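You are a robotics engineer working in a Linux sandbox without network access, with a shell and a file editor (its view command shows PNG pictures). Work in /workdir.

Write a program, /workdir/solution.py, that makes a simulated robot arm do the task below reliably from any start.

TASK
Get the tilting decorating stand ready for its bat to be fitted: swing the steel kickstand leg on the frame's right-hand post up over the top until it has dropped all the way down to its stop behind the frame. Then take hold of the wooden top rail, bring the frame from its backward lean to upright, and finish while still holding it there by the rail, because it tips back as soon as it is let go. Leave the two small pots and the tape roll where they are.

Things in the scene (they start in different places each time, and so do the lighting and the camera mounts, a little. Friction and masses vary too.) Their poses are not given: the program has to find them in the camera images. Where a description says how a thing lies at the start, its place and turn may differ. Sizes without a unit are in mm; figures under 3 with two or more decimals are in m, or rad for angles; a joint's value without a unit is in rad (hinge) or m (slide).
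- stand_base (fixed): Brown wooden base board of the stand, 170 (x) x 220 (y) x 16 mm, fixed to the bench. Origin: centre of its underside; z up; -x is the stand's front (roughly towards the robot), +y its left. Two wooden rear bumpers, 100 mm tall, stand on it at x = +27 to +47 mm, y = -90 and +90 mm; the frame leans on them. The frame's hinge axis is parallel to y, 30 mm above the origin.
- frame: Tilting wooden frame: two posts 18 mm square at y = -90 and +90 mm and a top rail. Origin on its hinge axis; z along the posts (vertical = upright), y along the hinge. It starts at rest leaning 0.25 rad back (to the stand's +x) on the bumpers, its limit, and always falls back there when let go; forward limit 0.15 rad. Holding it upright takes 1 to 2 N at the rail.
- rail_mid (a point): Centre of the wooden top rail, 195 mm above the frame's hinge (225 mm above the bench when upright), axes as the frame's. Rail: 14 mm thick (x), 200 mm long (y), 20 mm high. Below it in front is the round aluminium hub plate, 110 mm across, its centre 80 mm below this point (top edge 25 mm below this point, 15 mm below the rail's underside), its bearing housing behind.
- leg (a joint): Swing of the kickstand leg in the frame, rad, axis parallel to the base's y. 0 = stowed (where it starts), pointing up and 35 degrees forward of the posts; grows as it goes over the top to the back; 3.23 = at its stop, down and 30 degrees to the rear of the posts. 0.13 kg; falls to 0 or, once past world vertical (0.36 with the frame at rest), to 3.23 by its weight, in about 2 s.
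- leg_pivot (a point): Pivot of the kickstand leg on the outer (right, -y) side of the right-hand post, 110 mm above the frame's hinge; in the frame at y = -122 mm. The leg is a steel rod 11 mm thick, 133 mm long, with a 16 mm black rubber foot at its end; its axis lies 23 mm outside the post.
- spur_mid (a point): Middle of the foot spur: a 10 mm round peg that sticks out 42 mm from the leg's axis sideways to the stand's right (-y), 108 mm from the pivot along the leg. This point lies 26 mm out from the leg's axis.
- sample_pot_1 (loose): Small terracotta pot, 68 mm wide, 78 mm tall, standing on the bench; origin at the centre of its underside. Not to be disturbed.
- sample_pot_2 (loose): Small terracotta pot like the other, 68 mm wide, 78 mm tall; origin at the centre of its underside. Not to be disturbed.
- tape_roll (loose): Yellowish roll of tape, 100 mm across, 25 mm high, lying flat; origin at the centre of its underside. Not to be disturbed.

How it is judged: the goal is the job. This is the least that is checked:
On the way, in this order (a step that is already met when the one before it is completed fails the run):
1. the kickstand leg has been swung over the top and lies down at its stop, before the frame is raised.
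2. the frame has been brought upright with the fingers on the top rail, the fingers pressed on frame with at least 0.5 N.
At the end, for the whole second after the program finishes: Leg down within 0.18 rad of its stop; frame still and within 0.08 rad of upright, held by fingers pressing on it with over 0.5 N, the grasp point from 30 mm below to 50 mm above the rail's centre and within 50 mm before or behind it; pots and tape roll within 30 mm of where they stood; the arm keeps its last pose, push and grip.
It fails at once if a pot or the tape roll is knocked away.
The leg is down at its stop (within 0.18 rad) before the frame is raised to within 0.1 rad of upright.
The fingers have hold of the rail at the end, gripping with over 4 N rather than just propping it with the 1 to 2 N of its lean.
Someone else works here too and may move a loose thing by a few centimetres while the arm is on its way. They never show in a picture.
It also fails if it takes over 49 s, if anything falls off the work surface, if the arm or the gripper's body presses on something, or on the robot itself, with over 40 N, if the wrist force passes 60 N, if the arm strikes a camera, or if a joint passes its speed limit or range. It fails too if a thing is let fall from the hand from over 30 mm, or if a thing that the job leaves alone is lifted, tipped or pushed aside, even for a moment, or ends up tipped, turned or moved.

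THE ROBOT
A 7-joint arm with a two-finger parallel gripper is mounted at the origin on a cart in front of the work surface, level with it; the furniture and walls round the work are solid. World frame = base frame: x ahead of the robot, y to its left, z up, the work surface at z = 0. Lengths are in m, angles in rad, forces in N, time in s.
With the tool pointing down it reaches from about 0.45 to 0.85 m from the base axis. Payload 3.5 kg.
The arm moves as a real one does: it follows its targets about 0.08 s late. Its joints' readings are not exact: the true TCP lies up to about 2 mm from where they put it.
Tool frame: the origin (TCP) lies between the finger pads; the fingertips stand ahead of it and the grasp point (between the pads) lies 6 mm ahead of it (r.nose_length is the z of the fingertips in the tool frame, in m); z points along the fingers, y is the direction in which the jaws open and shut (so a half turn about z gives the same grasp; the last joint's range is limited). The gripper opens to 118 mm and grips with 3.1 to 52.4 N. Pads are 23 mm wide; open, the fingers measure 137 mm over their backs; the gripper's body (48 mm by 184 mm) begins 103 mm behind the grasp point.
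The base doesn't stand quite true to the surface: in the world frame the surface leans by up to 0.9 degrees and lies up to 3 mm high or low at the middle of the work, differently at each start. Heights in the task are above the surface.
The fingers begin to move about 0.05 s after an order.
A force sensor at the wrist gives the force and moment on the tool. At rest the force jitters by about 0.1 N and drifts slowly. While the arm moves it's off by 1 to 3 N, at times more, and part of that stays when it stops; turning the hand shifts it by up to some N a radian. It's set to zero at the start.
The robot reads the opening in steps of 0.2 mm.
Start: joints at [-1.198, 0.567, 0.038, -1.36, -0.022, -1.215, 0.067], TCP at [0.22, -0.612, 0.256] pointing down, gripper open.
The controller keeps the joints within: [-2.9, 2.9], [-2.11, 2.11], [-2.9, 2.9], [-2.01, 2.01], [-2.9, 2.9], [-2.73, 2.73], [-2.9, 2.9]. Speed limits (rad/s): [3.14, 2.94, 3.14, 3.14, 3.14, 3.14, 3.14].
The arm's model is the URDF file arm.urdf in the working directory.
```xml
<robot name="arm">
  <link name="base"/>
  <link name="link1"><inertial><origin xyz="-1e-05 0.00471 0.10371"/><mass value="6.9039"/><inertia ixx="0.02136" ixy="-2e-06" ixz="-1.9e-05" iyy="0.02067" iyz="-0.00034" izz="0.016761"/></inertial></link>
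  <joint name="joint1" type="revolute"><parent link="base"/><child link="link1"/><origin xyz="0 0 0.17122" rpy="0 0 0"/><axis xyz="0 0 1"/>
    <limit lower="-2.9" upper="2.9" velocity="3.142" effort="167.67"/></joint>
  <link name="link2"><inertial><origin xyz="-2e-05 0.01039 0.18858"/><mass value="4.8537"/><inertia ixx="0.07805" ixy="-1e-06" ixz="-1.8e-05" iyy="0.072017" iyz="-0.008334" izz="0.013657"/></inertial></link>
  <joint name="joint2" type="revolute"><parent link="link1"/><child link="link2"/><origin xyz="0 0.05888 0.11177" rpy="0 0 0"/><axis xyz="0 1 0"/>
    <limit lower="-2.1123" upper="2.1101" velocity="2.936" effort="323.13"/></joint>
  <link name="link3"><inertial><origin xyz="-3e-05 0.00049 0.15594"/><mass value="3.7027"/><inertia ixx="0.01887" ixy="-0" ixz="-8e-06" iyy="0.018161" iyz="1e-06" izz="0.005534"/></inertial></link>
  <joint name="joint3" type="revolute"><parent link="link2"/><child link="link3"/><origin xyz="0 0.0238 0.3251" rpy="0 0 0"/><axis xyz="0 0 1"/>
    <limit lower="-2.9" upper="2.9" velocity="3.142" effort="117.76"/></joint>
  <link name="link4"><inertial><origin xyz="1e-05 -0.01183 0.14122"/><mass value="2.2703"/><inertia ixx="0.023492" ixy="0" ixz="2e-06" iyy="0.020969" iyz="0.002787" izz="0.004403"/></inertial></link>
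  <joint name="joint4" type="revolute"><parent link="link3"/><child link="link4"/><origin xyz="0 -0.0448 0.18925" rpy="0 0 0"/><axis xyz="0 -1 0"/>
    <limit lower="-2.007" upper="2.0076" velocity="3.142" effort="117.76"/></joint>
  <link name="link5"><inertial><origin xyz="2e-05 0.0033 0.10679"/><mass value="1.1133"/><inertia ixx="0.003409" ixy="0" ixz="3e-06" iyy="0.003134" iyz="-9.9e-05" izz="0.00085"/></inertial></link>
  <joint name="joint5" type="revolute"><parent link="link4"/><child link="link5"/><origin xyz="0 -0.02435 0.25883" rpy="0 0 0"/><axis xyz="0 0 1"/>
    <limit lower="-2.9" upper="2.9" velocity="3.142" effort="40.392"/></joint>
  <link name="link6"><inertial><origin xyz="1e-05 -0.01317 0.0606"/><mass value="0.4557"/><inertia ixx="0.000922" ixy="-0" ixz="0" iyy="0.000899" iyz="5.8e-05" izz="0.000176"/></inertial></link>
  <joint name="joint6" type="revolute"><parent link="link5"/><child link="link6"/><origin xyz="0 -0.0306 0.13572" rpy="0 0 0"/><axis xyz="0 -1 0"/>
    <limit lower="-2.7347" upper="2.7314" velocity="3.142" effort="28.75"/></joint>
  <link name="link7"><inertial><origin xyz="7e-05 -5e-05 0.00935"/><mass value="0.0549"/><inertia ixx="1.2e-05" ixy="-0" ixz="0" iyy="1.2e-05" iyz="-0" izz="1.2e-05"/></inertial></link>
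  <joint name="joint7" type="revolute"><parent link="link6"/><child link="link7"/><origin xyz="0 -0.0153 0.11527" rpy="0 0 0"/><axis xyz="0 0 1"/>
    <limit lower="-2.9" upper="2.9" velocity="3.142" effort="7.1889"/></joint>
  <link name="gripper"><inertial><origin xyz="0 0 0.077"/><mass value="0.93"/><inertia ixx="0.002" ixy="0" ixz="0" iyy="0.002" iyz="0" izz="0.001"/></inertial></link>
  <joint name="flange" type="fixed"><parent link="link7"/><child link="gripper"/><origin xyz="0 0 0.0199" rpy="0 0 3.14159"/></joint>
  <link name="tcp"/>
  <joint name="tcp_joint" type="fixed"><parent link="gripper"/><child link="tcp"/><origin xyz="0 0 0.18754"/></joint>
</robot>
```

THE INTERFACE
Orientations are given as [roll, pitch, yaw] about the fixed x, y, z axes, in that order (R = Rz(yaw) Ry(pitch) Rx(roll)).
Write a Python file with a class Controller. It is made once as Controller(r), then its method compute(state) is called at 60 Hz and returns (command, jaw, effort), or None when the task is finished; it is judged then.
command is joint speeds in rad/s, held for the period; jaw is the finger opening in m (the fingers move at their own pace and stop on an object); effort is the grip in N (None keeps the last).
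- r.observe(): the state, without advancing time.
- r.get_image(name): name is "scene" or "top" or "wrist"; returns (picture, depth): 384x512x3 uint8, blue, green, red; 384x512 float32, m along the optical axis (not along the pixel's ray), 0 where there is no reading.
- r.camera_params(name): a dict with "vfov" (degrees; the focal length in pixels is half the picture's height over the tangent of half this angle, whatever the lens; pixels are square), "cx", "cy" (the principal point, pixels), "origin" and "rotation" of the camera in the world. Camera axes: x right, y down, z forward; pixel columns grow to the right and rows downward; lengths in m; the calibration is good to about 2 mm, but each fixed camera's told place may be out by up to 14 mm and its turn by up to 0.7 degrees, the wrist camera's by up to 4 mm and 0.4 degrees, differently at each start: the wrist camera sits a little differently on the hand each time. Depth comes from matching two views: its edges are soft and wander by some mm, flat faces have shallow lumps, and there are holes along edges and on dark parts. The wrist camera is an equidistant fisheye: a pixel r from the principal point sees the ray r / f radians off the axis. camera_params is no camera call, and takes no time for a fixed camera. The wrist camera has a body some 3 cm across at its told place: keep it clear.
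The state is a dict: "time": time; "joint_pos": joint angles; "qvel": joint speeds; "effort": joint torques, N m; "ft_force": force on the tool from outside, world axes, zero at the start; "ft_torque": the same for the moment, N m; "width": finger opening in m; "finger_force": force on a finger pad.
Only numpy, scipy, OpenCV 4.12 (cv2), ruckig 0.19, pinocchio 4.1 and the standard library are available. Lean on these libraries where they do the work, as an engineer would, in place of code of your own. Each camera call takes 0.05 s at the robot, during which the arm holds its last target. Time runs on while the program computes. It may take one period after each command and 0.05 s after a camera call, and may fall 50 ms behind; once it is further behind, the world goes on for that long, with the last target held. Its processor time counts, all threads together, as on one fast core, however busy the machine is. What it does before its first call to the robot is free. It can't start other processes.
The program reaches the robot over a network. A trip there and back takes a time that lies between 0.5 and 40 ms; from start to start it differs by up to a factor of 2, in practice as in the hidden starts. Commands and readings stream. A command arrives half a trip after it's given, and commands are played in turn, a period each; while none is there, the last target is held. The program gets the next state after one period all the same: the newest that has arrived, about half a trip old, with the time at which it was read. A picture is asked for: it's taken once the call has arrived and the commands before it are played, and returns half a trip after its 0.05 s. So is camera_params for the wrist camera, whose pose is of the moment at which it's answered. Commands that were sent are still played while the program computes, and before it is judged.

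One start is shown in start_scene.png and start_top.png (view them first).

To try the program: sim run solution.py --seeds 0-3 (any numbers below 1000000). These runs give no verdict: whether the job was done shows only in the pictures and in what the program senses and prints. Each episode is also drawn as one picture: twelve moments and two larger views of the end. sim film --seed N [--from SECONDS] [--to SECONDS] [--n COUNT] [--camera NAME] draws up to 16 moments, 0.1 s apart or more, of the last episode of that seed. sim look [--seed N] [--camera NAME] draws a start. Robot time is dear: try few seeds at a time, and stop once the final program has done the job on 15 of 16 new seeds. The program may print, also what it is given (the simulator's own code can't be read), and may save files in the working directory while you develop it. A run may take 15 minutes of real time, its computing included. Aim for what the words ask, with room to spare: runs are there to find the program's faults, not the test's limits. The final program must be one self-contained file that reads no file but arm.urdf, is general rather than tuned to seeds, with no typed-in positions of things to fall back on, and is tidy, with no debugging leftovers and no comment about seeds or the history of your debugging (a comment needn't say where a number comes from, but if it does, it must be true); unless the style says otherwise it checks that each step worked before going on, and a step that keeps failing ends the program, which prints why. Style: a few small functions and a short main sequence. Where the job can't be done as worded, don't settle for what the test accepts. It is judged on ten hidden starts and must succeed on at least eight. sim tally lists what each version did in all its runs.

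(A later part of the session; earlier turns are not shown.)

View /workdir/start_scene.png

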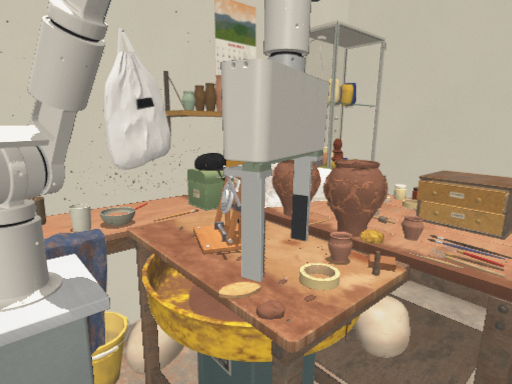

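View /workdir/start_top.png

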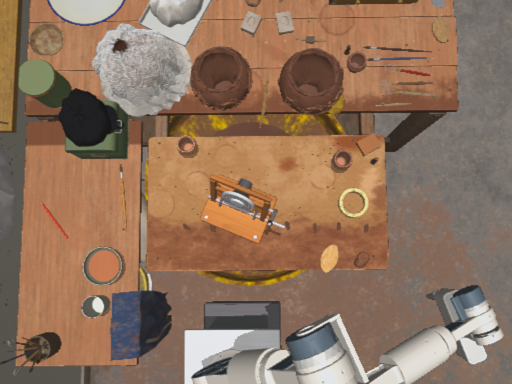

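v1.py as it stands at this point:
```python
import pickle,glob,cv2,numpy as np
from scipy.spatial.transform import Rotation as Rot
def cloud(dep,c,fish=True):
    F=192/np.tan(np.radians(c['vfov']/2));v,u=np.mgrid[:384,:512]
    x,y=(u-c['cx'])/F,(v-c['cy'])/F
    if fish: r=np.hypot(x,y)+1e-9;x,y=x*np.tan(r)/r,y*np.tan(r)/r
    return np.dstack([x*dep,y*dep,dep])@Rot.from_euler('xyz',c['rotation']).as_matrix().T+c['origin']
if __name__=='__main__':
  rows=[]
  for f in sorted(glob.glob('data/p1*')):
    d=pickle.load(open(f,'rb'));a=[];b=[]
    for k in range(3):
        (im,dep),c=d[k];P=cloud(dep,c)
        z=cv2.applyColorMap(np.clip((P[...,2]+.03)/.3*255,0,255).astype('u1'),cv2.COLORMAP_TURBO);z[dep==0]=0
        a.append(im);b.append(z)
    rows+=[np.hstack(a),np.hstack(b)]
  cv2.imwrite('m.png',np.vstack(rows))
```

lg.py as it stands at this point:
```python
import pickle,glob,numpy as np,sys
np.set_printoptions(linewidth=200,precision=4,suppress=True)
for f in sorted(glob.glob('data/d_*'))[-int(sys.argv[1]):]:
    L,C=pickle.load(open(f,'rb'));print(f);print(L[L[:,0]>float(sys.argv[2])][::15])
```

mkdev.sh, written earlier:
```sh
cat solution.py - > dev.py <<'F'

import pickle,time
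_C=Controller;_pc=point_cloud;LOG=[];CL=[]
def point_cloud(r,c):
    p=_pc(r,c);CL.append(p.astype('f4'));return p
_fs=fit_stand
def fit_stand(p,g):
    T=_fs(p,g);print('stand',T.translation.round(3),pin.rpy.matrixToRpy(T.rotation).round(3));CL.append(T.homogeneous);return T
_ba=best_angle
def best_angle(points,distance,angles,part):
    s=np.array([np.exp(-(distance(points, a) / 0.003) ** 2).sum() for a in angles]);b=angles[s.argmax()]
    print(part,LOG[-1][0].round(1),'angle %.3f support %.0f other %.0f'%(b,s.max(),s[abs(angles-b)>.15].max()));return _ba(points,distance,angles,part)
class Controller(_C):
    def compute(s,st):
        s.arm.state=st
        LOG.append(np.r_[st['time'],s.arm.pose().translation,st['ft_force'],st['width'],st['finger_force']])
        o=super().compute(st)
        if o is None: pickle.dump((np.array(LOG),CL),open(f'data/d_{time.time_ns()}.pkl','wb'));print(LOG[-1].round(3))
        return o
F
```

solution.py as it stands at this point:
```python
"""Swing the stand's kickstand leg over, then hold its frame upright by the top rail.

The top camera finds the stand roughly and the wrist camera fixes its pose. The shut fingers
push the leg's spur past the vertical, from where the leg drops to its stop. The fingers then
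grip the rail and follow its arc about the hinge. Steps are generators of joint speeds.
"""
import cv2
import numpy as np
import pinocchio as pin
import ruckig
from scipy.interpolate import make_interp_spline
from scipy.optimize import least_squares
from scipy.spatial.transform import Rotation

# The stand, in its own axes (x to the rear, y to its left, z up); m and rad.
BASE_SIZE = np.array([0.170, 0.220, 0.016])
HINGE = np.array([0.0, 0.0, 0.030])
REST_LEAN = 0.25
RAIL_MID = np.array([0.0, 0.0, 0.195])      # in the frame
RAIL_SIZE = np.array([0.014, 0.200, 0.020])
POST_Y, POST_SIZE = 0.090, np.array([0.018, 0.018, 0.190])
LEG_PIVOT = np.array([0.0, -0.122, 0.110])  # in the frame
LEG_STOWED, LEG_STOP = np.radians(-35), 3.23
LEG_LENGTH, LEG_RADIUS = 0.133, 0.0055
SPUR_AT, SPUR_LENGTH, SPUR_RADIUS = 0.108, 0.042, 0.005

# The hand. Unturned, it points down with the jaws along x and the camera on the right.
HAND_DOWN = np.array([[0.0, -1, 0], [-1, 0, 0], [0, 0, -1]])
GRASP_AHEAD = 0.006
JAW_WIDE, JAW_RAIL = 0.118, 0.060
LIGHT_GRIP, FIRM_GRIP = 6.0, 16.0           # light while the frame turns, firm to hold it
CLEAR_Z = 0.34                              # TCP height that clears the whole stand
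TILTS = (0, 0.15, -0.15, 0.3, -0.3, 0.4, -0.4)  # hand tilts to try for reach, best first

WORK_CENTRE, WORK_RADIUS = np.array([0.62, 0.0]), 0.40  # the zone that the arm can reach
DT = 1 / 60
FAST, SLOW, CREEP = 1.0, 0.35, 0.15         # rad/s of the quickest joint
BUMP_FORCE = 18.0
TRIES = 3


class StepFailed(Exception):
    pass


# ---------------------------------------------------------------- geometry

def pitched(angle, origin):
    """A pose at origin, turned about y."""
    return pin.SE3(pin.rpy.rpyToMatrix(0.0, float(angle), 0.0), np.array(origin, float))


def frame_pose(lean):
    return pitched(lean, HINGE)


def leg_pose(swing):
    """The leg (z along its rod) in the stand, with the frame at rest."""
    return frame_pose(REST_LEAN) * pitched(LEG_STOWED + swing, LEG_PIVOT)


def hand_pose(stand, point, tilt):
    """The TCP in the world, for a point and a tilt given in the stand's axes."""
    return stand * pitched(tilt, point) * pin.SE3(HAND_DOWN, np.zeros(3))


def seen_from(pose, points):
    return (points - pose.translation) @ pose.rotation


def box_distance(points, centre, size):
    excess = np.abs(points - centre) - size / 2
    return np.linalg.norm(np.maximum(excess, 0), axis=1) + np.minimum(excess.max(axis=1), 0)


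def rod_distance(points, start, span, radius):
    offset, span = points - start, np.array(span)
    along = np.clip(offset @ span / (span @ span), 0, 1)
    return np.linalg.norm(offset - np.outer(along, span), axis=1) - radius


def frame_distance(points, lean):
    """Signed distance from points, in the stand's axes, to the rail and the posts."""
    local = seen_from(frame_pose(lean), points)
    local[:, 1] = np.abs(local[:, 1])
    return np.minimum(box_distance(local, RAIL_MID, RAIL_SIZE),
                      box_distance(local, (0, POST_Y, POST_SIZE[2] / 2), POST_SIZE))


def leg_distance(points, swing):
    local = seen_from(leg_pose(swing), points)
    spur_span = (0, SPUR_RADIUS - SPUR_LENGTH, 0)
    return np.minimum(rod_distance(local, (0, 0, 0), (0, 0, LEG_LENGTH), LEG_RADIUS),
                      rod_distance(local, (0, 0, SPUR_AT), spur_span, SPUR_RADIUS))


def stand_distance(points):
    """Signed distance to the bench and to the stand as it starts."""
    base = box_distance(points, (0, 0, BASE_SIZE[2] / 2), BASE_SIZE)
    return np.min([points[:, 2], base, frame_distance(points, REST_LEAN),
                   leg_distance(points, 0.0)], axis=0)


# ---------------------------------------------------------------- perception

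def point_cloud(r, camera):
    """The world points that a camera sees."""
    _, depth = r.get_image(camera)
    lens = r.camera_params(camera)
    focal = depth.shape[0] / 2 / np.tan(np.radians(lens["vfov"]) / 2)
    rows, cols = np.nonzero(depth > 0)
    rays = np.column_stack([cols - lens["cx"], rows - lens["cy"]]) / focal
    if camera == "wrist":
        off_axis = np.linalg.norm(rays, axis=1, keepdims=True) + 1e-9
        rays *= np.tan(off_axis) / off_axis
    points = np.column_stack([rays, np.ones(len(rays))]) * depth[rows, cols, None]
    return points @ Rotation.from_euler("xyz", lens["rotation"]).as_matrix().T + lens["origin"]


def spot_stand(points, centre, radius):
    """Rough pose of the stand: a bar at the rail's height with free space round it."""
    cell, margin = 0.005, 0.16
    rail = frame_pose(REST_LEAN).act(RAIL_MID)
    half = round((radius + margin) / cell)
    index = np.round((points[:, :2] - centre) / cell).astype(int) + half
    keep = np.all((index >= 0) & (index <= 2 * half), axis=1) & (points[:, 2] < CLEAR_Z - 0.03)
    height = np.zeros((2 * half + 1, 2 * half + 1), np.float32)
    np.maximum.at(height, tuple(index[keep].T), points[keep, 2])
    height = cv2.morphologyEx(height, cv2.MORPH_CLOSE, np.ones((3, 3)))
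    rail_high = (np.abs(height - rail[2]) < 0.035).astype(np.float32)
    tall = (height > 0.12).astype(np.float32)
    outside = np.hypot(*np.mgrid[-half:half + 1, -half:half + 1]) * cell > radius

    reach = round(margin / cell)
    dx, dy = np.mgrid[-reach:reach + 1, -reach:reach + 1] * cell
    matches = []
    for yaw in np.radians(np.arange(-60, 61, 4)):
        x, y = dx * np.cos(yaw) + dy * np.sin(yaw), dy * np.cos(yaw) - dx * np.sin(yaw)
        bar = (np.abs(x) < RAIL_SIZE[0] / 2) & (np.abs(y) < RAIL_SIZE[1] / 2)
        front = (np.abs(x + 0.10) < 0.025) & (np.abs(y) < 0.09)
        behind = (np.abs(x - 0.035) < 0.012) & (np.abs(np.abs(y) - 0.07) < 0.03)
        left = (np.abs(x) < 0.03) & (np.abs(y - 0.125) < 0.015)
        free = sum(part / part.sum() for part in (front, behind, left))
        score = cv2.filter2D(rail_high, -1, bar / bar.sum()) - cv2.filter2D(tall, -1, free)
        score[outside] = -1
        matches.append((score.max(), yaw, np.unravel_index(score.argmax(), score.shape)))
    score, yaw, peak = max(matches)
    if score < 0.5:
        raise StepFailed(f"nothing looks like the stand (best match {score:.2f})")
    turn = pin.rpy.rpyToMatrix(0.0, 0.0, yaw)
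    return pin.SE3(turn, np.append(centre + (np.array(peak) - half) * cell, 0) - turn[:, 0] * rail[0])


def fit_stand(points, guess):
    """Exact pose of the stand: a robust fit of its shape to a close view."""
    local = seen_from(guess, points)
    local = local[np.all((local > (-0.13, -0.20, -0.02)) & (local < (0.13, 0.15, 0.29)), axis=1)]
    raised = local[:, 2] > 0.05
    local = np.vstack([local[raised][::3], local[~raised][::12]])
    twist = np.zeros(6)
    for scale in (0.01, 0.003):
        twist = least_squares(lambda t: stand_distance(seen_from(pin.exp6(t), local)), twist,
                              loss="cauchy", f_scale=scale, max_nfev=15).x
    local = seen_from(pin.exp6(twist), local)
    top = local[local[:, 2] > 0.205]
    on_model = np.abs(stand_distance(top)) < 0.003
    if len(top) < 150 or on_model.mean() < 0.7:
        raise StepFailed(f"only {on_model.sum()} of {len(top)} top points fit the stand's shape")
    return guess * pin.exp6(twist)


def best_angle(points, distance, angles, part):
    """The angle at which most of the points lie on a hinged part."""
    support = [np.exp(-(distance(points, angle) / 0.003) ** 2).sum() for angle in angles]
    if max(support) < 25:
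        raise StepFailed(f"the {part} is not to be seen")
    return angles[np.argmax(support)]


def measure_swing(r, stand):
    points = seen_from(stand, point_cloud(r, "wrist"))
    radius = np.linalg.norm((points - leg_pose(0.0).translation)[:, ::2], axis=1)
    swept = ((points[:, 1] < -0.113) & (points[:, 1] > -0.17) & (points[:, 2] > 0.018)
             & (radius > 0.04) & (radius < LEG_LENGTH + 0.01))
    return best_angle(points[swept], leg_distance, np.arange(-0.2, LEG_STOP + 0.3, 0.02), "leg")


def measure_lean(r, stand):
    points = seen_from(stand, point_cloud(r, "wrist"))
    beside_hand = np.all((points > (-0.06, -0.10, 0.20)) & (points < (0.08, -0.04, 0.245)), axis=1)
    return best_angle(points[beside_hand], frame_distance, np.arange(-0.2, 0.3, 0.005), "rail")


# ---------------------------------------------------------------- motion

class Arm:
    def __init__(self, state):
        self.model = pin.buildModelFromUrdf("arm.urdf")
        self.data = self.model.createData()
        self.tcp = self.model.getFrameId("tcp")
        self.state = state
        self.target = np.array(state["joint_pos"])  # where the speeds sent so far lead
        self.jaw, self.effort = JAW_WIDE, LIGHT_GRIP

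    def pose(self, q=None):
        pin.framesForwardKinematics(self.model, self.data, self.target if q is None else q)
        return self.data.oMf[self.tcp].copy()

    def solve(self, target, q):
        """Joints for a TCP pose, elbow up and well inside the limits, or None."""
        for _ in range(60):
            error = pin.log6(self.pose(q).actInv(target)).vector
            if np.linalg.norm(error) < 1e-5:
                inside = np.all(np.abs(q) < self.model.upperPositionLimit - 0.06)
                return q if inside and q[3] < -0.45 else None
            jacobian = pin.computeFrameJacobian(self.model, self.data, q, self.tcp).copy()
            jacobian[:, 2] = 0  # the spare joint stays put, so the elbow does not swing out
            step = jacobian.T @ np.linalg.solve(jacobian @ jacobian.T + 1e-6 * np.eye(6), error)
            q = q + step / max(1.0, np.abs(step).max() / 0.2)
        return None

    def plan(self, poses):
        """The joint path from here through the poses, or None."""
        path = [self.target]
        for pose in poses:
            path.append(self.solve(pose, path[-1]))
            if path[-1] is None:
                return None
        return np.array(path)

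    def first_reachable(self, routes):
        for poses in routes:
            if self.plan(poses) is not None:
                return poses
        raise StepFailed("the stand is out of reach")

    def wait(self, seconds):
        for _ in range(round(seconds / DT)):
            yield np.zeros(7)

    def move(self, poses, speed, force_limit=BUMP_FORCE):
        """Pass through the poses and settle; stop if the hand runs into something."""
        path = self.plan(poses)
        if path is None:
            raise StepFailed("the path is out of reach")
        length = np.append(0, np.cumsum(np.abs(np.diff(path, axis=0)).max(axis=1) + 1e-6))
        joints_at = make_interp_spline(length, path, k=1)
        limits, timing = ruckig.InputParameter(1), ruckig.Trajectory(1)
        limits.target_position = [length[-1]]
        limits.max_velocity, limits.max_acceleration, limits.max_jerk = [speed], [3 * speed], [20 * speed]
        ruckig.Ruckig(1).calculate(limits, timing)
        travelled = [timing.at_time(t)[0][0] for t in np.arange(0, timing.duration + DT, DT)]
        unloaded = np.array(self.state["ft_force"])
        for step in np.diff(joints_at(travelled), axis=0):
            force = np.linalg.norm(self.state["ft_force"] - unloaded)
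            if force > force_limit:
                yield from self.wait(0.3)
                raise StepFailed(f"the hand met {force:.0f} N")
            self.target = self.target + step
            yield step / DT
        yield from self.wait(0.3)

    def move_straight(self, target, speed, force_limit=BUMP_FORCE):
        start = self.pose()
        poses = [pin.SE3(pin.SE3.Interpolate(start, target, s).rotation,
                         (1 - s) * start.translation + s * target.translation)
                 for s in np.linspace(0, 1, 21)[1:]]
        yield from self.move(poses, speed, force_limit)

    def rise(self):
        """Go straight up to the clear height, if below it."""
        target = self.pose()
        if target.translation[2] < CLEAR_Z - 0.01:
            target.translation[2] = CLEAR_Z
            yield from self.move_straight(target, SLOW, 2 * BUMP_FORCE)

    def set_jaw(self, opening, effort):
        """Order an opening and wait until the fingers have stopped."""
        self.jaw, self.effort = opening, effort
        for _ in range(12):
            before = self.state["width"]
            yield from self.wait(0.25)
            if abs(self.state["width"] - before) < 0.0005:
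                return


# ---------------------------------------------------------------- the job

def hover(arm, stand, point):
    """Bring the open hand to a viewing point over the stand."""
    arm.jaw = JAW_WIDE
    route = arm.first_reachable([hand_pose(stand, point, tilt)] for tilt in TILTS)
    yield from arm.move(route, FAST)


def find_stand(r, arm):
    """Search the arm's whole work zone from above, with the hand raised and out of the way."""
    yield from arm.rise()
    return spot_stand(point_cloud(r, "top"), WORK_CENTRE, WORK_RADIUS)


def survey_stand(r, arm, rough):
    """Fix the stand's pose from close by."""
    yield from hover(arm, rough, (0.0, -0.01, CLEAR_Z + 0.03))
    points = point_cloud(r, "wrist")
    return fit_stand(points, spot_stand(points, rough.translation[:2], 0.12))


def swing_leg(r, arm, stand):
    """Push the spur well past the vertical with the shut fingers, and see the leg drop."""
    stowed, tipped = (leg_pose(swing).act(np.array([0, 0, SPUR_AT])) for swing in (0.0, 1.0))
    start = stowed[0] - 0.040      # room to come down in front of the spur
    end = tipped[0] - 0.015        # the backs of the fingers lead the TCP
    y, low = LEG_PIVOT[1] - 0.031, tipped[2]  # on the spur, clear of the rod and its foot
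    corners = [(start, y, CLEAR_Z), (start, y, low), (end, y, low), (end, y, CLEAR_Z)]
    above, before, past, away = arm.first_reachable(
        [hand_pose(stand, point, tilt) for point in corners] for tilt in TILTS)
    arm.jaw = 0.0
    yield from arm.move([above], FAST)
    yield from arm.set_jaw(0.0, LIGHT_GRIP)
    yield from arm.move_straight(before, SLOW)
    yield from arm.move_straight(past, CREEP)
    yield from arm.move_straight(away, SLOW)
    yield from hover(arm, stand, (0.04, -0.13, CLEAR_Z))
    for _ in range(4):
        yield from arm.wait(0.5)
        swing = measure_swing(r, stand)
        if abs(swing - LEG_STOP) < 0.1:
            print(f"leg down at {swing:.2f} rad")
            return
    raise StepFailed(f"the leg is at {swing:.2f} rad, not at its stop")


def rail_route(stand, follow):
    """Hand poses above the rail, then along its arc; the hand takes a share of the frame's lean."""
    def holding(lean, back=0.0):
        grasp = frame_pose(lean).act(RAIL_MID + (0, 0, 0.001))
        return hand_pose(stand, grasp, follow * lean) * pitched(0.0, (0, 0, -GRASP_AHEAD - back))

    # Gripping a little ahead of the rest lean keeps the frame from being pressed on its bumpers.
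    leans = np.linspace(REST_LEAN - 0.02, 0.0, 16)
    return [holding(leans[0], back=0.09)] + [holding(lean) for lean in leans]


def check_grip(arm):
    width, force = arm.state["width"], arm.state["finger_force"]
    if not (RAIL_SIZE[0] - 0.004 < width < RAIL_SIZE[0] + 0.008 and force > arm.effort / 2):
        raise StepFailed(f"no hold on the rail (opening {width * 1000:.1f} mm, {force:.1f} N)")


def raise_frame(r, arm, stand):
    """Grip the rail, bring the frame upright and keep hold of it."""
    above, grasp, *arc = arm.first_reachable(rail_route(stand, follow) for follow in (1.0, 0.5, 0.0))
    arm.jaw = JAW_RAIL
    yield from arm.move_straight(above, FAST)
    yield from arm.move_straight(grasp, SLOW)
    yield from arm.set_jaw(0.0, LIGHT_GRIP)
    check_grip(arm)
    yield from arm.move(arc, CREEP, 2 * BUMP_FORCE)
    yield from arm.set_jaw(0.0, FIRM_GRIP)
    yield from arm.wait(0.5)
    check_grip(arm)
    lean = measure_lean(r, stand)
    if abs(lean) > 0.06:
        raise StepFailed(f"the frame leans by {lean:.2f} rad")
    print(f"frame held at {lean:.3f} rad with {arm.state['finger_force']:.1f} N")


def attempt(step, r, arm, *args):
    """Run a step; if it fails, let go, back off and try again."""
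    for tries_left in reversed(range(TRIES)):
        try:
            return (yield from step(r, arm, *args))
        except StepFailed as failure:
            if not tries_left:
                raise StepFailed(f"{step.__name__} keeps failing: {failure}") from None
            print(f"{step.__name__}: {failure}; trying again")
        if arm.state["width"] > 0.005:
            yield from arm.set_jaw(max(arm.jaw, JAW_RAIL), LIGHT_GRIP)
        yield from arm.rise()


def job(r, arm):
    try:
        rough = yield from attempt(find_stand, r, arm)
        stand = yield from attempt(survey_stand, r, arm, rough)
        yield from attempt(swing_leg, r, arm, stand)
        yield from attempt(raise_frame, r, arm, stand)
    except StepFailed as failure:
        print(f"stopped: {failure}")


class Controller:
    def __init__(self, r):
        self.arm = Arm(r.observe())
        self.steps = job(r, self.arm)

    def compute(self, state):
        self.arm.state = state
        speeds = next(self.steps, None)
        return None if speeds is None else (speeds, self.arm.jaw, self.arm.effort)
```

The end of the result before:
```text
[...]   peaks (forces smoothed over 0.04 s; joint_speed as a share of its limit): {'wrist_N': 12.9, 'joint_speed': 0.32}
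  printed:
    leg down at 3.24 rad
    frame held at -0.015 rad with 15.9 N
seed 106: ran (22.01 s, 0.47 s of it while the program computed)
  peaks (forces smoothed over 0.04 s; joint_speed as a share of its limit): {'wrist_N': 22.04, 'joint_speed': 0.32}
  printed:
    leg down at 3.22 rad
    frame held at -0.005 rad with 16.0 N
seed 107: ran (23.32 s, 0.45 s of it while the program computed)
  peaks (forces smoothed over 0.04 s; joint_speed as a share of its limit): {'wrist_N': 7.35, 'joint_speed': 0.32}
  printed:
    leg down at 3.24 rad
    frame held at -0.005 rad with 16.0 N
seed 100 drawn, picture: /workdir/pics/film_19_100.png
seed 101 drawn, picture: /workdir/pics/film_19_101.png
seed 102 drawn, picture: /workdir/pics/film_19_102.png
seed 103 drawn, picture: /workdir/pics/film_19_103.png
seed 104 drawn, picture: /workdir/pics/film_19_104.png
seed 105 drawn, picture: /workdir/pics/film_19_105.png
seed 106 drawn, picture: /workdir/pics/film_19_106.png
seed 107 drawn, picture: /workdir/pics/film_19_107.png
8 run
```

```bash
cd /workdir; cat > probe2.py <<'E'
import pickle, time
class Controller:
    def __init__(s,r): s.r=r
    def compute(s,st):
        r=s.r
        pickle.dump({'top':(r.get_image('top'),r.camera_params('top'))},open(f'data/p2_{time.time_ns()}.pkl','wb'))
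E
sim run probe2.py --seeds 101; cat > t2.py <<'E'
import pickle,glob,numpy as np,pinocchio as pin,cv2
from solution import *
from v1 import cloud
class R:
    def __init__(s,d): s.d=d
    def get_image(s,n): return s.d[0]
    def camera_params(s,n): return s.d[1]
d=pickle.load(open(sorted(glob.glob('data/p2*'))[-1],'rb'))
print(spot_stand(point_cloud(R(d['top']),'top'),WORK_CENTRE,WORK_RADIUS))
(im,dep),c=d['top'];P=cloud(dep,c,False)
z=cv2.applyColorMap(np.clip((P[...,2]+.03)/.3*255,0,255).astype('u1'),cv2.COLORMAP_TURBO);z[dep==0]=0
cv2.imwrite('m.png',cv2.resize(np.hstack([im,z]),None,fx=1.8,fy=1.8,interpolation=0))
E
python t2.py; sim run dev.py --seeds 106; python lg.py 1 15
```

View /workdir/m.png

```text
seed 101: ran (1.37 s)
  peaks (forces smoothed over 0.04 s; joint_speed as a share of its limit): {'wrist_N': 0.11, 'joint_speed': 0.0}
1 run
  R =
  0.997564 -0.0697565          0
 0.0697565   0.997564          0
         0          0          1
  p =   0.571874 -0.0383653          0

seed 106: ran (22.01 s, 0.47 s of it while the program computed)
  peaks (forces smoothed over 0.04 s; joint_speed as a share of its limit): {'wrist_N': 22.04, 'joint_speed': 0.32}
  printed:
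    stand [ 0.577 -0.111  0.002] [ 0.013 -0.007 -0.026]
    leg 13.2 angle 3.220 support 210 other 25
    leg down at 3.22 rad
    rail 20.6 angle -0.005 support 2279 other 0
    frame held at -0.005 rad with 16.0 N
    [ 2.0567e+01  5.7500e-01 -1.1400e-01  2.3400e-01  2.2260e+00 -4.6830e+00
     -2.1312e+01  1.4000e-02  1.5975e+01]
seed 106 drawn, picture: /workdir/pics/film_21_106.png
1 run
data/d_1799221799273203030.pkl
[[ 15.0167   0.6323  -0.1169   0.2781   0.1265  -0.0994   0.2251   0.06     0.    ]
 [ 15.2667   0.6249  -0.1165   0.2472   0.2713   0.062    0.0882   0.06     0.    ]
 [ 15.5167   0.6216  -0.1162   0.2324  -0.0314  -0.1661  -0.2385   0.06     0.    ]
 [ 15.7667   0.6218  -0.1155   0.2301   0.063    0.2184   0.126    0.06     0.    ]
 [ 16.0167   0.6218  -0.1155   0.2297   0.152   -0.1462   0.1006   0.0386   0.    ]
 [ 16.2667   0.6227  -0.1155   0.2295   3.5486   0.8304   3.4914   0.014    6.0071]
 [ 16.5167   0.6227  -0.1155   0.2295   3.4973   0.679    3.3785   0.014    6.007 ]
 [ 16.7667   0.6226  -0.1155   0.2295   5.5302   0.8282  11.8654   0.014    6.0135]
 [ 17.0167   0.6204  -0.1154   0.2262   5.412    1.4785  11.13     0.014    6.0064]
 [ 17.2667   0.6159  -0.1153   0.2271   4.678    3.0085   7.932    0.014    6.0012]
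 [ 17.5167   0.6114  -0.1152   0.2279   4.4536   3.0094   7.0933   0.014    6.004 ]
 [ 17.7667   0.6067  -0.115    0.2286   4.3884   3.7293   7.0923   0.014    6.0045]
 [ 18.0167   0.602   -0.1149   0.2293   3.9412   3.7709   6.5224   0.014    6.0066]
 [ 18.2667   0.5972  -0.1148   0.2298   3.7323   3.8754   6.2758   0.014    6.0103]
 [ 18.5167   0.5924  -0.1146   0.2302   3.4791   3.4015   5.7041   0.014    6.014 ]
 [ 18.7667   0.5875  -0.1145   0.2305   3.3767   4.4124   5.6503   0.014    6.0178]
 [ 19.0167   0.5827  -0.1144   0.2306   2.8647   3.5287   5.4193   0.014    6.0212]
 [ 19.2667   0.5773  -0.1142   0.2308   2.4177   0.748   -5.453    0.014    5.9967]
 [ 19.5167   0.5748  -0.1141   0.2326   2.0295  -0.2076 -11.6257   0.014    5.9728]
 [ 19.7667   0.5751  -0.114    0.2335   1.6935  -1.3874 -11.1604   0.014    5.9847]
 [ 20.0167   0.5751  -0.114    0.2336   2.0455  -2.0409 -14.0519   0.014   15.9817]
 [ 20.2667   0.5751  -0.1139   0.2336   2.0662  -3.2391 -14.0281   0.014   15.9817]
 [ 20.5167   0.575   -0.1139   0.2336   2.1107  -4.6621 -21.3084   0.014   15.9742]]
```

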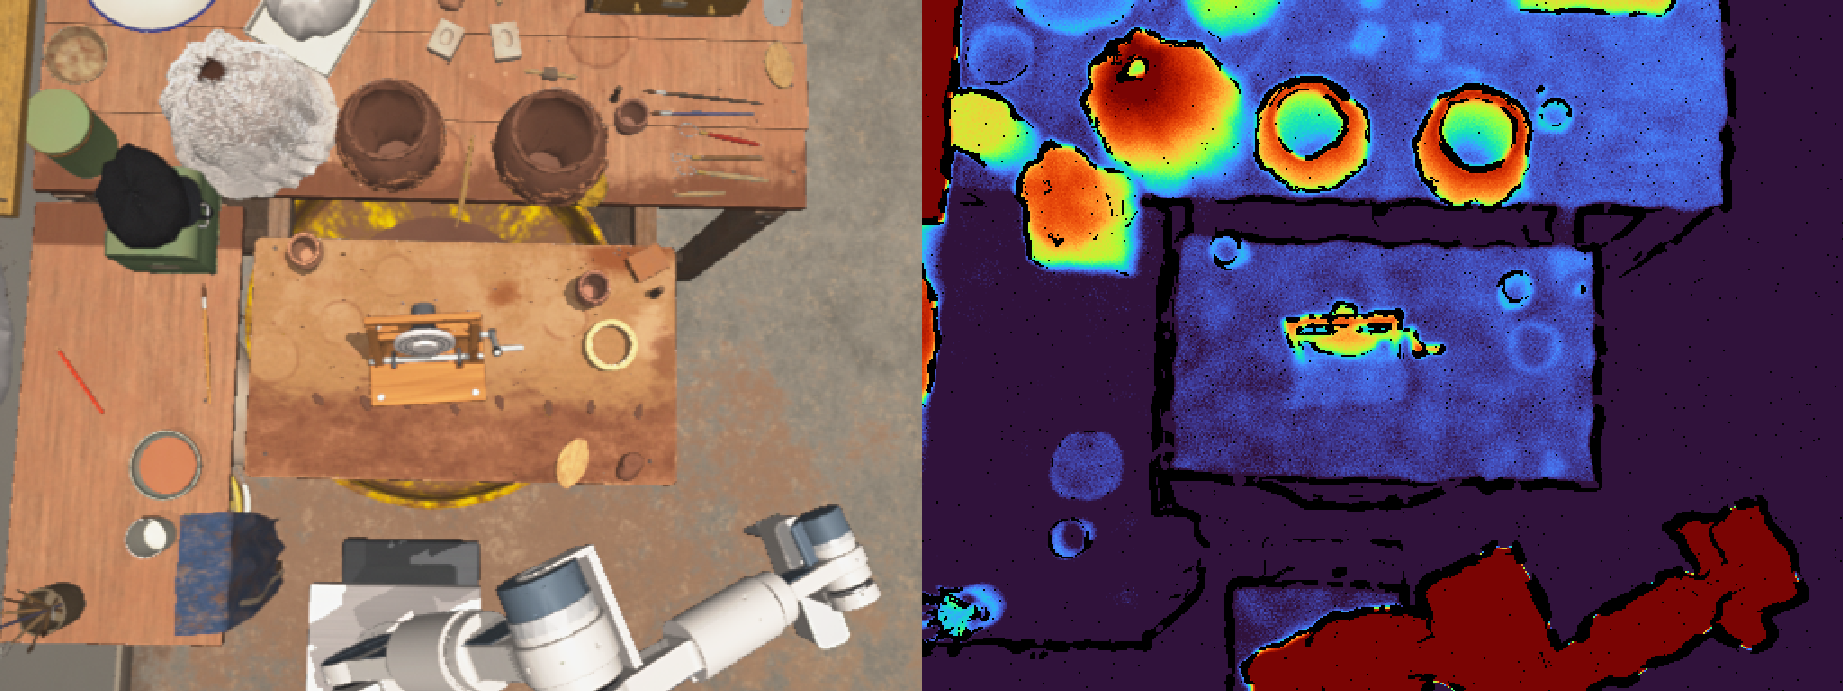

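```bash
cd /workdir; sim run probe2.py --seeds 10-23 >/dev/null; cp solution.py old.py; python - <<'E'
s=open('solution.py').read()
def rep(a,b):
    global s
    assert s.count(a)==1,a
    s=s.replace(a,b)
a=s.index('def spot_stand');b=s.index('def fit_stand')
s=s[:a]+'''def height_map(points, centre, half):
    """Highest point per cell of a square grid, measured from the bench; far below it if unseen."""
    index = np.round((points[:, :2] - centre) / CELL).astype(int) + half
    keep = np.all((index >= 0) & (index <= 2 * half), axis=1) & (points[:, 2] < CLEAR_Z - 0.03)
    z = points[keep, 2]
    height = np.full((2 * half + 1, 2 * half + 1), -1, np.float32)
    np.maximum.at(height, tuple(index[keep].T), z - np.median(z[np.abs(z) < 0.05]))
    return cv2.morphologyEx(height, cv2.MORPH_CLOSE, np.ones((3, 3)))


def spot_stand(points, centre, radius):
    """Rough pose of the stand: a narrow ridge, with level ground in front and free space round it."""
    reach = round(0.2 / CELL)
    half = round(radius / CELL) + reach
    height = height_map(points, centre, half)
    high, tall, level = (mask.astype(np.float32)
                         for mask in (height > 0.17, height > 0.10, np.abs(height) < 0.04))
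    outside = np.hypot(*np.mgrid[-half:half + 1, -half:half + 1]) * CELL > radius
    dx, dy = np.mgrid[-reach:reach + 1, -reach:reach + 1] * CELL

    def share(layer, region):
        return cv2.filter2D(layer, -1, region / region.sum())

    matches = []
    for yaw in np.radians(np.arange(-60, 61, 4)):
        x, y = dx * np.cos(yaw) + dy * np.sin(yaw), dy * np.cos(yaw) - dx * np.sin(yaw)  # from the rail
        along = np.abs(y) < RAIL_SIZE[1] / 2
        rail, body, front = (along & (np.abs(x - middle) < spread)
                             for middle, spread in ((0.0, 0.007), (-0.015, 0.02), (-0.11, 0.025)))
        behind = (np.abs(x - 0.05) < 0.025) & (np.abs(np.abs(y) - 0.07) < 0.035)
        left = (np.abs(x + 0.015) < 0.04) & (np.abs(y - 0.13) < 0.02)
        score = ((share(high, rail) + share(tall, body)) / 2 * share(level, front)
                 - share(tall, behind) - share(tall, left))
        score[outside] = -1
        matches.append((score.max(), yaw, np.unravel_index(score.argmax(), score.shape)))
    score, yaw, peak = max(matches)
    if score < 0.4:
        raise StepFailed(f"nothing looks like the stand (best match {score:.2f})")
    rail_xy = centre + (np.array(peak) - half) * CELL
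    under_rail = pin.SE3(pin.rpy.rpyToMatrix(0.0, 0.0, yaw), np.append(rail_xy, 0))
    return under_rail * pitched(0, (-frame_pose(REST_LEAN).act(RAIL_MID)[0], 0, 0))


'''+s[b:]
rep("DT = 1 / 60\n","CELL = 0.005                                # of the height map\nDT = 1 / 60\n")
rep("BUMP_FORCE = 18.0\n","BUMP_FORCE = 18.0\nGIVE, FORCE_NOISE = 0.0002, 2.0             # m/s per N of load; N of load ignored\n")
rep("6.0, 16.0  ","6.0, 12.0  ")
rep('''    def set_jaw(''','''    def relax(self, unloaded, stiff_axis, seconds):
        """Give way to the load on the hand, except along one axis."""
        for _ in range(round(seconds / DT)):
            load = self.state["ft_force"] - unloaded
            load -= stiff_axis * (load @ stiff_axis)
            load *= 1 - FORCE_NOISE / max(np.linalg.norm(load), FORCE_NOISE)
            q = self.solve(pitched(0, GIVE * load * DT) * self.pose(), self.target)
            if q is None:
                return
            step, self.target = q - self.target, q
            yield step / DT

    def set_jaw(''')
rep("if np.linalg.norm(error) < 1e-5:","if np.linalg.norm(error) < 1e-6:")
rep('''    yield from arm.set_jaw(0.0, LIGHT_GRIP)
    check_grip(arm)
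''','''    unloaded = np.array(arm.state["ft_force"])
    yield from arm.set_jaw(0.0, LIGHT_GRIP)
    check_grip(arm)
''')
rep('''    yield from arm.set_jaw(0.0, FIRM_GRIP)
    yield from arm.wait(0.5)
''','''    arm.effort = FIRM_GRIP
    yield from arm.relax(unloaded, stand.rotation[:, 0], 2.5)
    yield from arm.wait(0.5)
''')
open('solution.py','w').write(s)
E
cat > t3.py <<'E'
import pickle,glob,numpy as np,pinocchio as pin,time
src=open('solution.py').read().replace("    if score < 0.4:","    global SC;SC=score\n    if 0:")
exec(src)
class R:
    def __init__(s,d): s.d=d
    def get_image(s,n): return s.d[0]
    def camera_params(s,n): return s.d[1]
def sh(T): return np.r_[T.translation[:2],pin.rpy.matrixToRpy(T.rotation)[2]].round(3)
for f in sorted(glob.glob('data/p[012]*')):
    d=pickle.load(open(f,'rb'));P=point_cloud(R(d['top']),'top');t=time.time()
    T=spot_stand(P,WORK_CENTRE,WORK_RADIUS);a=SC;t=time.time()-t
    L=seen_from(T,P);Q=P.copy();Q[(abs(L[:,0])<.1)&(abs(L[:,1]+.03)<.17),2]=0
    U=spot_stand(Q,WORK_CENTRE,WORK_RADIUS);print(sh(T),'%.2f  runner-up %.2f'%(a,SC),sh(U),round(t,2))
for f in sorted(glob.glob('data/d_*')):
    L,C=pickle.load(open(f,'rb'));T=spot_stand(C[0].astype(float),WORK_CENTRE,WORK_RADIUS);a=SC
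    g=spot_stand(C[1].astype(float),T.translation[:2],.12);print(sh(T),'%.2f'%a,sh(g),'%.2f'%SC,sh(fit_stand(C[1].astype(float),g)),sh(pin.SE3(C[2])))
E
python t3.py
```

```text
[ 0.512 -0.083  0.07 ] 0.87  runner-up 0.51 [ 0.832 -0.225  0.   ] 0.34
[ 0.54  -0.063 -0.349] 0.87  runner-up 0.53 [ 0.847 -0.205  0.   ] 0.34
[0.546 0.08  0.419] 0.86  runner-up 0.53 [ 0.827 -0.19   0.   ] 0.34
[ 0.681 -0.02  -0.419] 0.81  runner-up 0.54 [ 0.842 -0.21   0.   ] 0.33
[ 0.54  -0.063 -0.349] 0.87  runner-up 0.53 [ 0.847 -0.205  0.   ] 0.33
[ 0.512 -0.083  0.07 ] 0.87  runner-up 0.51 [ 0.832 -0.225  0.   ] 0.33
[ 0.577 -0.048  0.07 ] 0.86  runner-up 0.48 [ 0.817 -0.273  0.489] 0.34
[ 0.553  0.065 -0.209] 0.84  runner-up 0.50 [ 0.832 -0.2    0.   ] 0.33
[ 0.599 -0.117 -0.279] 0.84  runner-up 0.49 [ 0.83  -0.237  0.349] 0.33
[ 0.515 -0.028 -0.349] 0.83  runner-up 0.46 [ 0.822 -0.205  0.   ] 0.34
[ 0.588  0.06  -0.209] 0.87  runner-up 0.54 [ 0.843 -0.225  0.209] 0.34
[ 0.655  0.042 -0.349] 0.88  runner-up 0.58 [ 0.837 -0.2    0.   ] 0.34
[ 0.569 -0.033  0.279] 0.77  runner-up 0.48 [ 0.842 -0.195  0.   ] 0.35
[ 0.497 -0.037 -0.07 ] 0.85  runner-up 0.56 [ 0.837 -0.22   0.   ] 0.34
[ 0.632 -0.107 -0.07 ] 0.85  runner-up 0.53 [ 0.822 -0.205  0.   ] 0.34
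[ 0.545  0.037 -0.349] 0.88  runner-up 0.51 [ 0.837 -0.195  0.   ] 0.35
[ 0.552 -0.03   0.   ] 0.87  runner-up 0.53 [ 0.832 -0.22   0.   ] 0.34
[ 0.665  0.052 -0.349] 0.79  runner-up 0.52 [ 0.847 -0.185  0.   ] 0.35
[ 0.58   0.007 -0.349] 0.83  runner-up 0.57 [ 0.852 -0.2    0.   ] 0.33
[ 0.505  0.037 -0.349] 0.88  runner-up 0.50 [ 0.815 -0.262  0.349] 0.33
[ 0.577 -0.103  0.07 ] 0.81  runner-up 0.50 [ 0.837 -0.215  0.   ] 0.33
[0.546 0.08  0.419] 0.86 [0.552 0.071 0.419] 0.96 [0.552 0.064 0.364] [0.552 0.064 0.364]
[ 0.681 -0.02  -0.419] 0.81 [ 0.676 -0.014 -0.349] 0.94 [ 0.668 -0.019 -0.384] [ 0.668 -0.019 -0.384]
[ 0.54  -0.058 -0.349] 0.88 [ 0.534 -0.047 -0.349] 0.94 [ 0.525 -0.055 -0.33 ] [ 0.525 -0.055 -0.33 ]
[ 0.512 -0.083  0.07 ] 0.88 [ 0.514 -0.057  0.07 ] 0.93 [ 0.514 -0.07   0.065] [ 0.514 -0.07   0.065]
[ 0.571 -0.01  -0.419] 0.89 [ 0.58  -0.007 -0.279] 0.89 [ 0.572 -0.016 -0.33 ] [ 0.572 -0.016 -0.33 ]
[ 0.577 -0.12   0.   ] 0.90 [ 0.574 -0.108  0.07 ] 0.87 [ 0.577 -0.111 -0.026] [ 0.577 -0.111 -0.026]
```

```bash
cd /workdir; sed -i 's/(-0.11, 0.025)/(-0.105, 0.035)/' solution.py
python - <<'E'
s=open('solution.py').read()
s=s.replace("* share(level, front)\n","* share(level, front) ** 2\n")
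open('solution.py','w').write(s)
E
python t3.py | cut -c1-110
```

```text
[ 0.512 -0.083  0.07 ] 0.87  runner-up 0.49 [ 0.832 -0.225  0.   ] 0.34
[ 0.54  -0.063 -0.349] 0.87  runner-up 0.52 [ 0.842 -0.205  0.   ] 0.36
[0.546 0.08  0.419] 0.86  runner-up 0.49 [ 0.817 -0.202  0.14 ] 0.35
[ 0.681 -0.02  -0.419] 0.81  runner-up 0.50 [ 0.837 -0.21   0.   ] 0.35
[ 0.54  -0.063 -0.349] 0.87  runner-up 0.52 [ 0.842 -0.205  0.   ] 0.35
[ 0.512 -0.083  0.07 ] 0.87  runner-up 0.49 [ 0.832 -0.225  0.   ] 0.35
[ 0.577 -0.048  0.07 ] 0.86  runner-up 0.46 [ 0.815 -0.257  0.349] 0.37
[ 0.553  0.065 -0.209] 0.84  runner-up 0.48 [ 0.827 -0.217  0.14 ] 0.36
[ 0.599 -0.117 -0.279] 0.84  runner-up 0.37 [ 0.825 -0.237  0.349] 0.36
[ 0.515 -0.028 -0.349] 0.83  runner-up 0.41 [ 0.812 -0.208  0.07 ] 0.35
[ 0.588  0.06  -0.209] 0.87  runner-up 0.51 [ 0.847 -0.203  0.07 ] 0.35
[ 0.655  0.042 -0.349] 0.88  runner-up 0.55 [ 0.832 -0.203  0.07 ] 0.36
[ 0.569 -0.033  0.279] 0.77  runner-up 0.44 [ 0.832 -0.19   0.   ] 0.36
[ 0.497 -0.037 -0.07 ] 0.85  runner-up 0.52 [ 0.827 -0.223  0.07 ] 0.36
[ 0.632 -0.107 -0.07 ] 0.85  runner-up 0.49 [ 0.817 -0.205  0.   ] 0.35
[ 0.545  0.037 -0.349] 0.88  runner-up 0.48 [ 0.837 -0.195  0.   ] 0.35
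[ 0.552 -0.03   0.   ] 0.87  runner-up 0.51 [ 0.827 -0.215  0.   ] 0.35
[ 0.665  0.052 -0.349] 0.79  runner-up 0.49 [ 0.842 -0.19   0.   ] 0.35
[ 0.58   0.012 -0.349] 0.83  runner-up 0.54 [ 0.852 -0.2    0.   ] 0.35
[ 0.505  0.037 -0.349] 0.88  runner-up 0.47 [ 0.827 -0.215  0.   ] 0.35
[ 0.577 -0.103  0.07 ] 0.81  runner-up 0.46 [ 0.827 -0.223  0.07 ] 0.35
[0.546 0.08  0.419] 0.86 [0.552 0.071 0.419] 0.96 [0.552 0.064 0.364] [0.552 0.064 0.364]
[ 0.681 -0.02  -0.419] 0.81 [ 0.676 -0.014 -0.349] 0.92 [ 0.668 -0.019 -0.384] [ 0.668 -0.019 -0.384]
[ 0.54  -0.058 -0.349] 0.88 [ 0.534 -0.047 -0.349] 0.92 [ 0.525 -0.055 -0.33 ] [ 0.525 -0.055 -0.33 ]
[ 0.512 -0.083  0.07 ] 0.88 [ 0.514 -0.057  0.07 ] 0.92 [ 0.514 -0.07   0.065] [ 0.514 -0.07   0.065]
[ 0.571 -0.01  -0.419] 0.89 [ 0.58  -0.012 -0.279] 0.86 [ 0.572 -0.016 -0.33 ] [ 0.572 -0.016 -0.33 ]
[ 0.577 -0.12   0.   ] 0.90 [ 0.574 -0.108  0.07 ] 0.87 [ 0.577 -0.111 -0.026] [ 0.577 -0.111 -0.026]
```

```bash
cd /workdir; python - <<'E'
s=open('solution.py').read()
def rep(a,b):
    global s
    assert s.count(a)==1,a
    s=s.replace(a,b)
rep("* share(level, front) ** 2\n","* share(level, front)\n")
rep("""    reach = round(0.2 / CELL)
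    half = round(radius / CELL) + reach
""","""    margin = round(0.2 / CELL)
    half = round(radius / CELL) + margin
""")
rep("""    outside = np.hypot(*np.mgrid[-half:half + 1, -half:half + 1]) * CELL > radius
    dx, dy = np.mgrid[-reach:reach + 1, -reach:reach + 1] * CELL
""","""    grid = np.mgrid[-half:half + 1, -half:half + 1] * CELL
    outside = (np.hypot(*grid) > radius) | (np.hypot(*(grid + centre[:, None, None])) > MAX_REACH)
    dx, dy = np.mgrid[-margin:margin + 1, -margin:margin + 1] * CELL
""")
rep("WORK_CENTRE, WORK_RADIUS = np.array([0.62, 0.0]), 0.40  # the zone that the arm can reach\n","MAX_REACH = 0.85\nWORK_CENTRE, WORK_RADIUS = np.array([0.62, 0.0]), 0.40  # the zone in front of the arm\n")
rep("score < 0.4:","score < 0.5:")
open('solution.py','w').write(s)
E
sed -i 's/score < 0.4/score < 0.5/' t3.py; python t3.py | cut -c1-48 | head -21; sh mkdev.sh; sim run dev.py --seeds 101;sim run dev.py --seeds 106; python lg.py 1 18.5
```

```text
[ 0.512 -0.083  0.07 ] 0.87  runner-up 0.16 [0.8
[ 0.54  -0.063 -0.349] 0.87  runner-up 0.10 [ 0.
[0.546 0.08  0.419] 0.86  runner-up 0.20 [ 0.784
[ 0.681 -0.02  -0.419] 0.81  runner-up 0.11 [ 0.
[ 0.54  -0.063 -0.349] 0.87  runner-up 0.10 [ 0.
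[ 0.512 -0.083  0.07 ] 0.87  runner-up 0.16 [0.8
[ 0.577 -0.048  0.07 ] 0.86  runner-up 0.09 [ 0.
[ 0.553  0.065 -0.209] 0.84  runner-up 0.10 [ 0.
[ 0.599 -0.117 -0.279] 0.84  runner-up 0.08 [ 0.
[ 0.515 -0.028 -0.349] 0.83  runner-up 0.23 [0.8
[ 0.588  0.06  -0.209] 0.87  runner-up 0.09 [ 0.
[ 0.655  0.042 -0.349] 0.88  runner-up 0.12 [ 0.
[ 0.569 -0.033  0.279] 0.77  runner-up 0.15 [0.8
[ 0.497 -0.037 -0.07 ] 0.85  runner-up 0.26 [0.8
[ 0.632 -0.107 -0.07 ] 0.85  runner-up 0.25 [ 0.
[ 0.545  0.037 -0.349] 0.88  runner-up 0.11 [ 0.
[ 0.552 -0.03   0.   ] 0.87  runner-up 0.22 [ 0.
[ 0.665  0.052 -0.349] 0.79  runner-up 0.10 [ 0.
[ 0.58   0.012 -0.349] 0.83  runner-up 0.10 [ 0.
[ 0.505  0.037 -0.349] 0.88  runner-up 0.09 [ 0.
[ 0.577 -0.103  0.07 ] 0.81  runner-up 0.10 [ 0.
seed 101: ran (24.7 s, 0.92 s of it while the program computed)
  peaks (forces smoothed over 0.04 s; joint_speed as a share of its limit): {'wrist_N': 14.39, 'joint_speed': 0.32}
  printed:
    stand [ 0.573 -0.045 -0.001] [ 0.001 -0.007  0.08 ]
    leg 13.6 angle 3.240 support 212 other 33
    leg down at 3.24 rad
    rail 23.2 angle 0.005 support 2335 other 0
    frame held at 0.005 rad with 12.0 N
    [ 2.3200e+01  5.7200e-01 -4.5000e-02  2.3100e-01  4.1000e-01  4.4400e+00
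      6.1820e+00  1.4000e-02  1.1992e+01]
seed 101 drawn, picture: /workdir/pics/film_36_101.png
1 run
seed 106: ran (24.65 s, 0.85 s of it while the program computed)
  peaks (forces smoothed over 0.04 s; joint_speed as a share of its limit): {'wrist_N': 14.35, 'joint_speed': 0.32}
  printed:
    stand [ 0.577 -0.111  0.002] [ 0.014 -0.008 -0.026]
    leg 13.6 angle 3.240 support 206 other 24
    leg down at 3.24 rad
    rail 23.2 angle 0.000 support 2265 other 0
    frame held at 0.000 rad with 12.0 N
    [ 2.3175e+01  5.7600e-01 -1.1400e-01  2.3400e-01  3.5900e-01  5.0120e+00
      9.6170e+00  1.4000e-02  1.2033e+01]
seed 106 drawn, picture: /workdir/pics/film_37_106.png
1 run
data/d_1799221951603665236.pkl
[[ 18.5083   0.5994  -0.1152   0.2295   3.829    3.715    5.8965   0.014    6.0083]
 [ 18.7583   0.5946  -0.1151   0.23     3.5739   4.2399   5.9989   0.014    6.0124]
 [ 19.0083   0.5898  -0.115    0.2303   3.1307   3.81     5.7774   0.014    6.016 ]
 [ 19.2583   0.585   -0.1148   0.2305   3.0878   4.017    5.2019   0.014    6.0193]
 [ 19.5083   0.5801  -0.1147   0.2307   2.9812   3.021    3.017    0.014    6.0231]
 [ 19.7583   0.5749  -0.1145   0.2316   1.8624  -0.458  -11.4006   0.014    5.9597]
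 [ 20.0083   0.5752  -0.1144   0.2334   1.6918  -0.9744 -11.3003   0.014    5.9876]
 [ 20.2583   0.5752  -0.1144   0.2337   1.8935  -2.3735 -14.1151   0.014   11.9866]
 [ 20.5083   0.5755  -0.1144   0.2337   1.1277  -1.885  -13.1859   0.014   11.9938]
 [ 20.7583   0.5759  -0.1144   0.2337   0.6772  -2.132  -11.5505   0.014   11.9982]
 [ 21.0083   0.5761  -0.1144   0.2337   0.5388   0.3139  -9.5266   0.014   11.9991]
 [ 21.2583   0.5763  -0.1144   0.2337   0.3178   1.1872  -2.3826   0.014   12.0176]
 [ 21.5083   0.5763  -0.1144   0.2337   0.372    1.7348   3.7088   0.014   12.0318]
 [ 21.7583   0.5763  -0.1144   0.2337   0.4509   4.881    3.7424   0.014   12.03  ]
 [ 22.0083   0.5762  -0.1144   0.2337   0.3675   5.0222   9.7484   0.014   12.0331]
 [ 22.2583   0.5762  -0.1144   0.2337   0.4093   5.0796   9.7267   0.014   12.0329]
 [ 22.5083   0.5762  -0.1144   0.2337   0.4206   5.0333   9.7249   0.014   12.0331]
 [ 22.7583   0.5762  -0.1144   0.2337   0.3873   4.915    9.6236   0.014   12.0331]
 [ 23.0083   0.5761  -0.1144   0.2337   0.4129   4.9655   9.6653   0.014   12.0329]]
```

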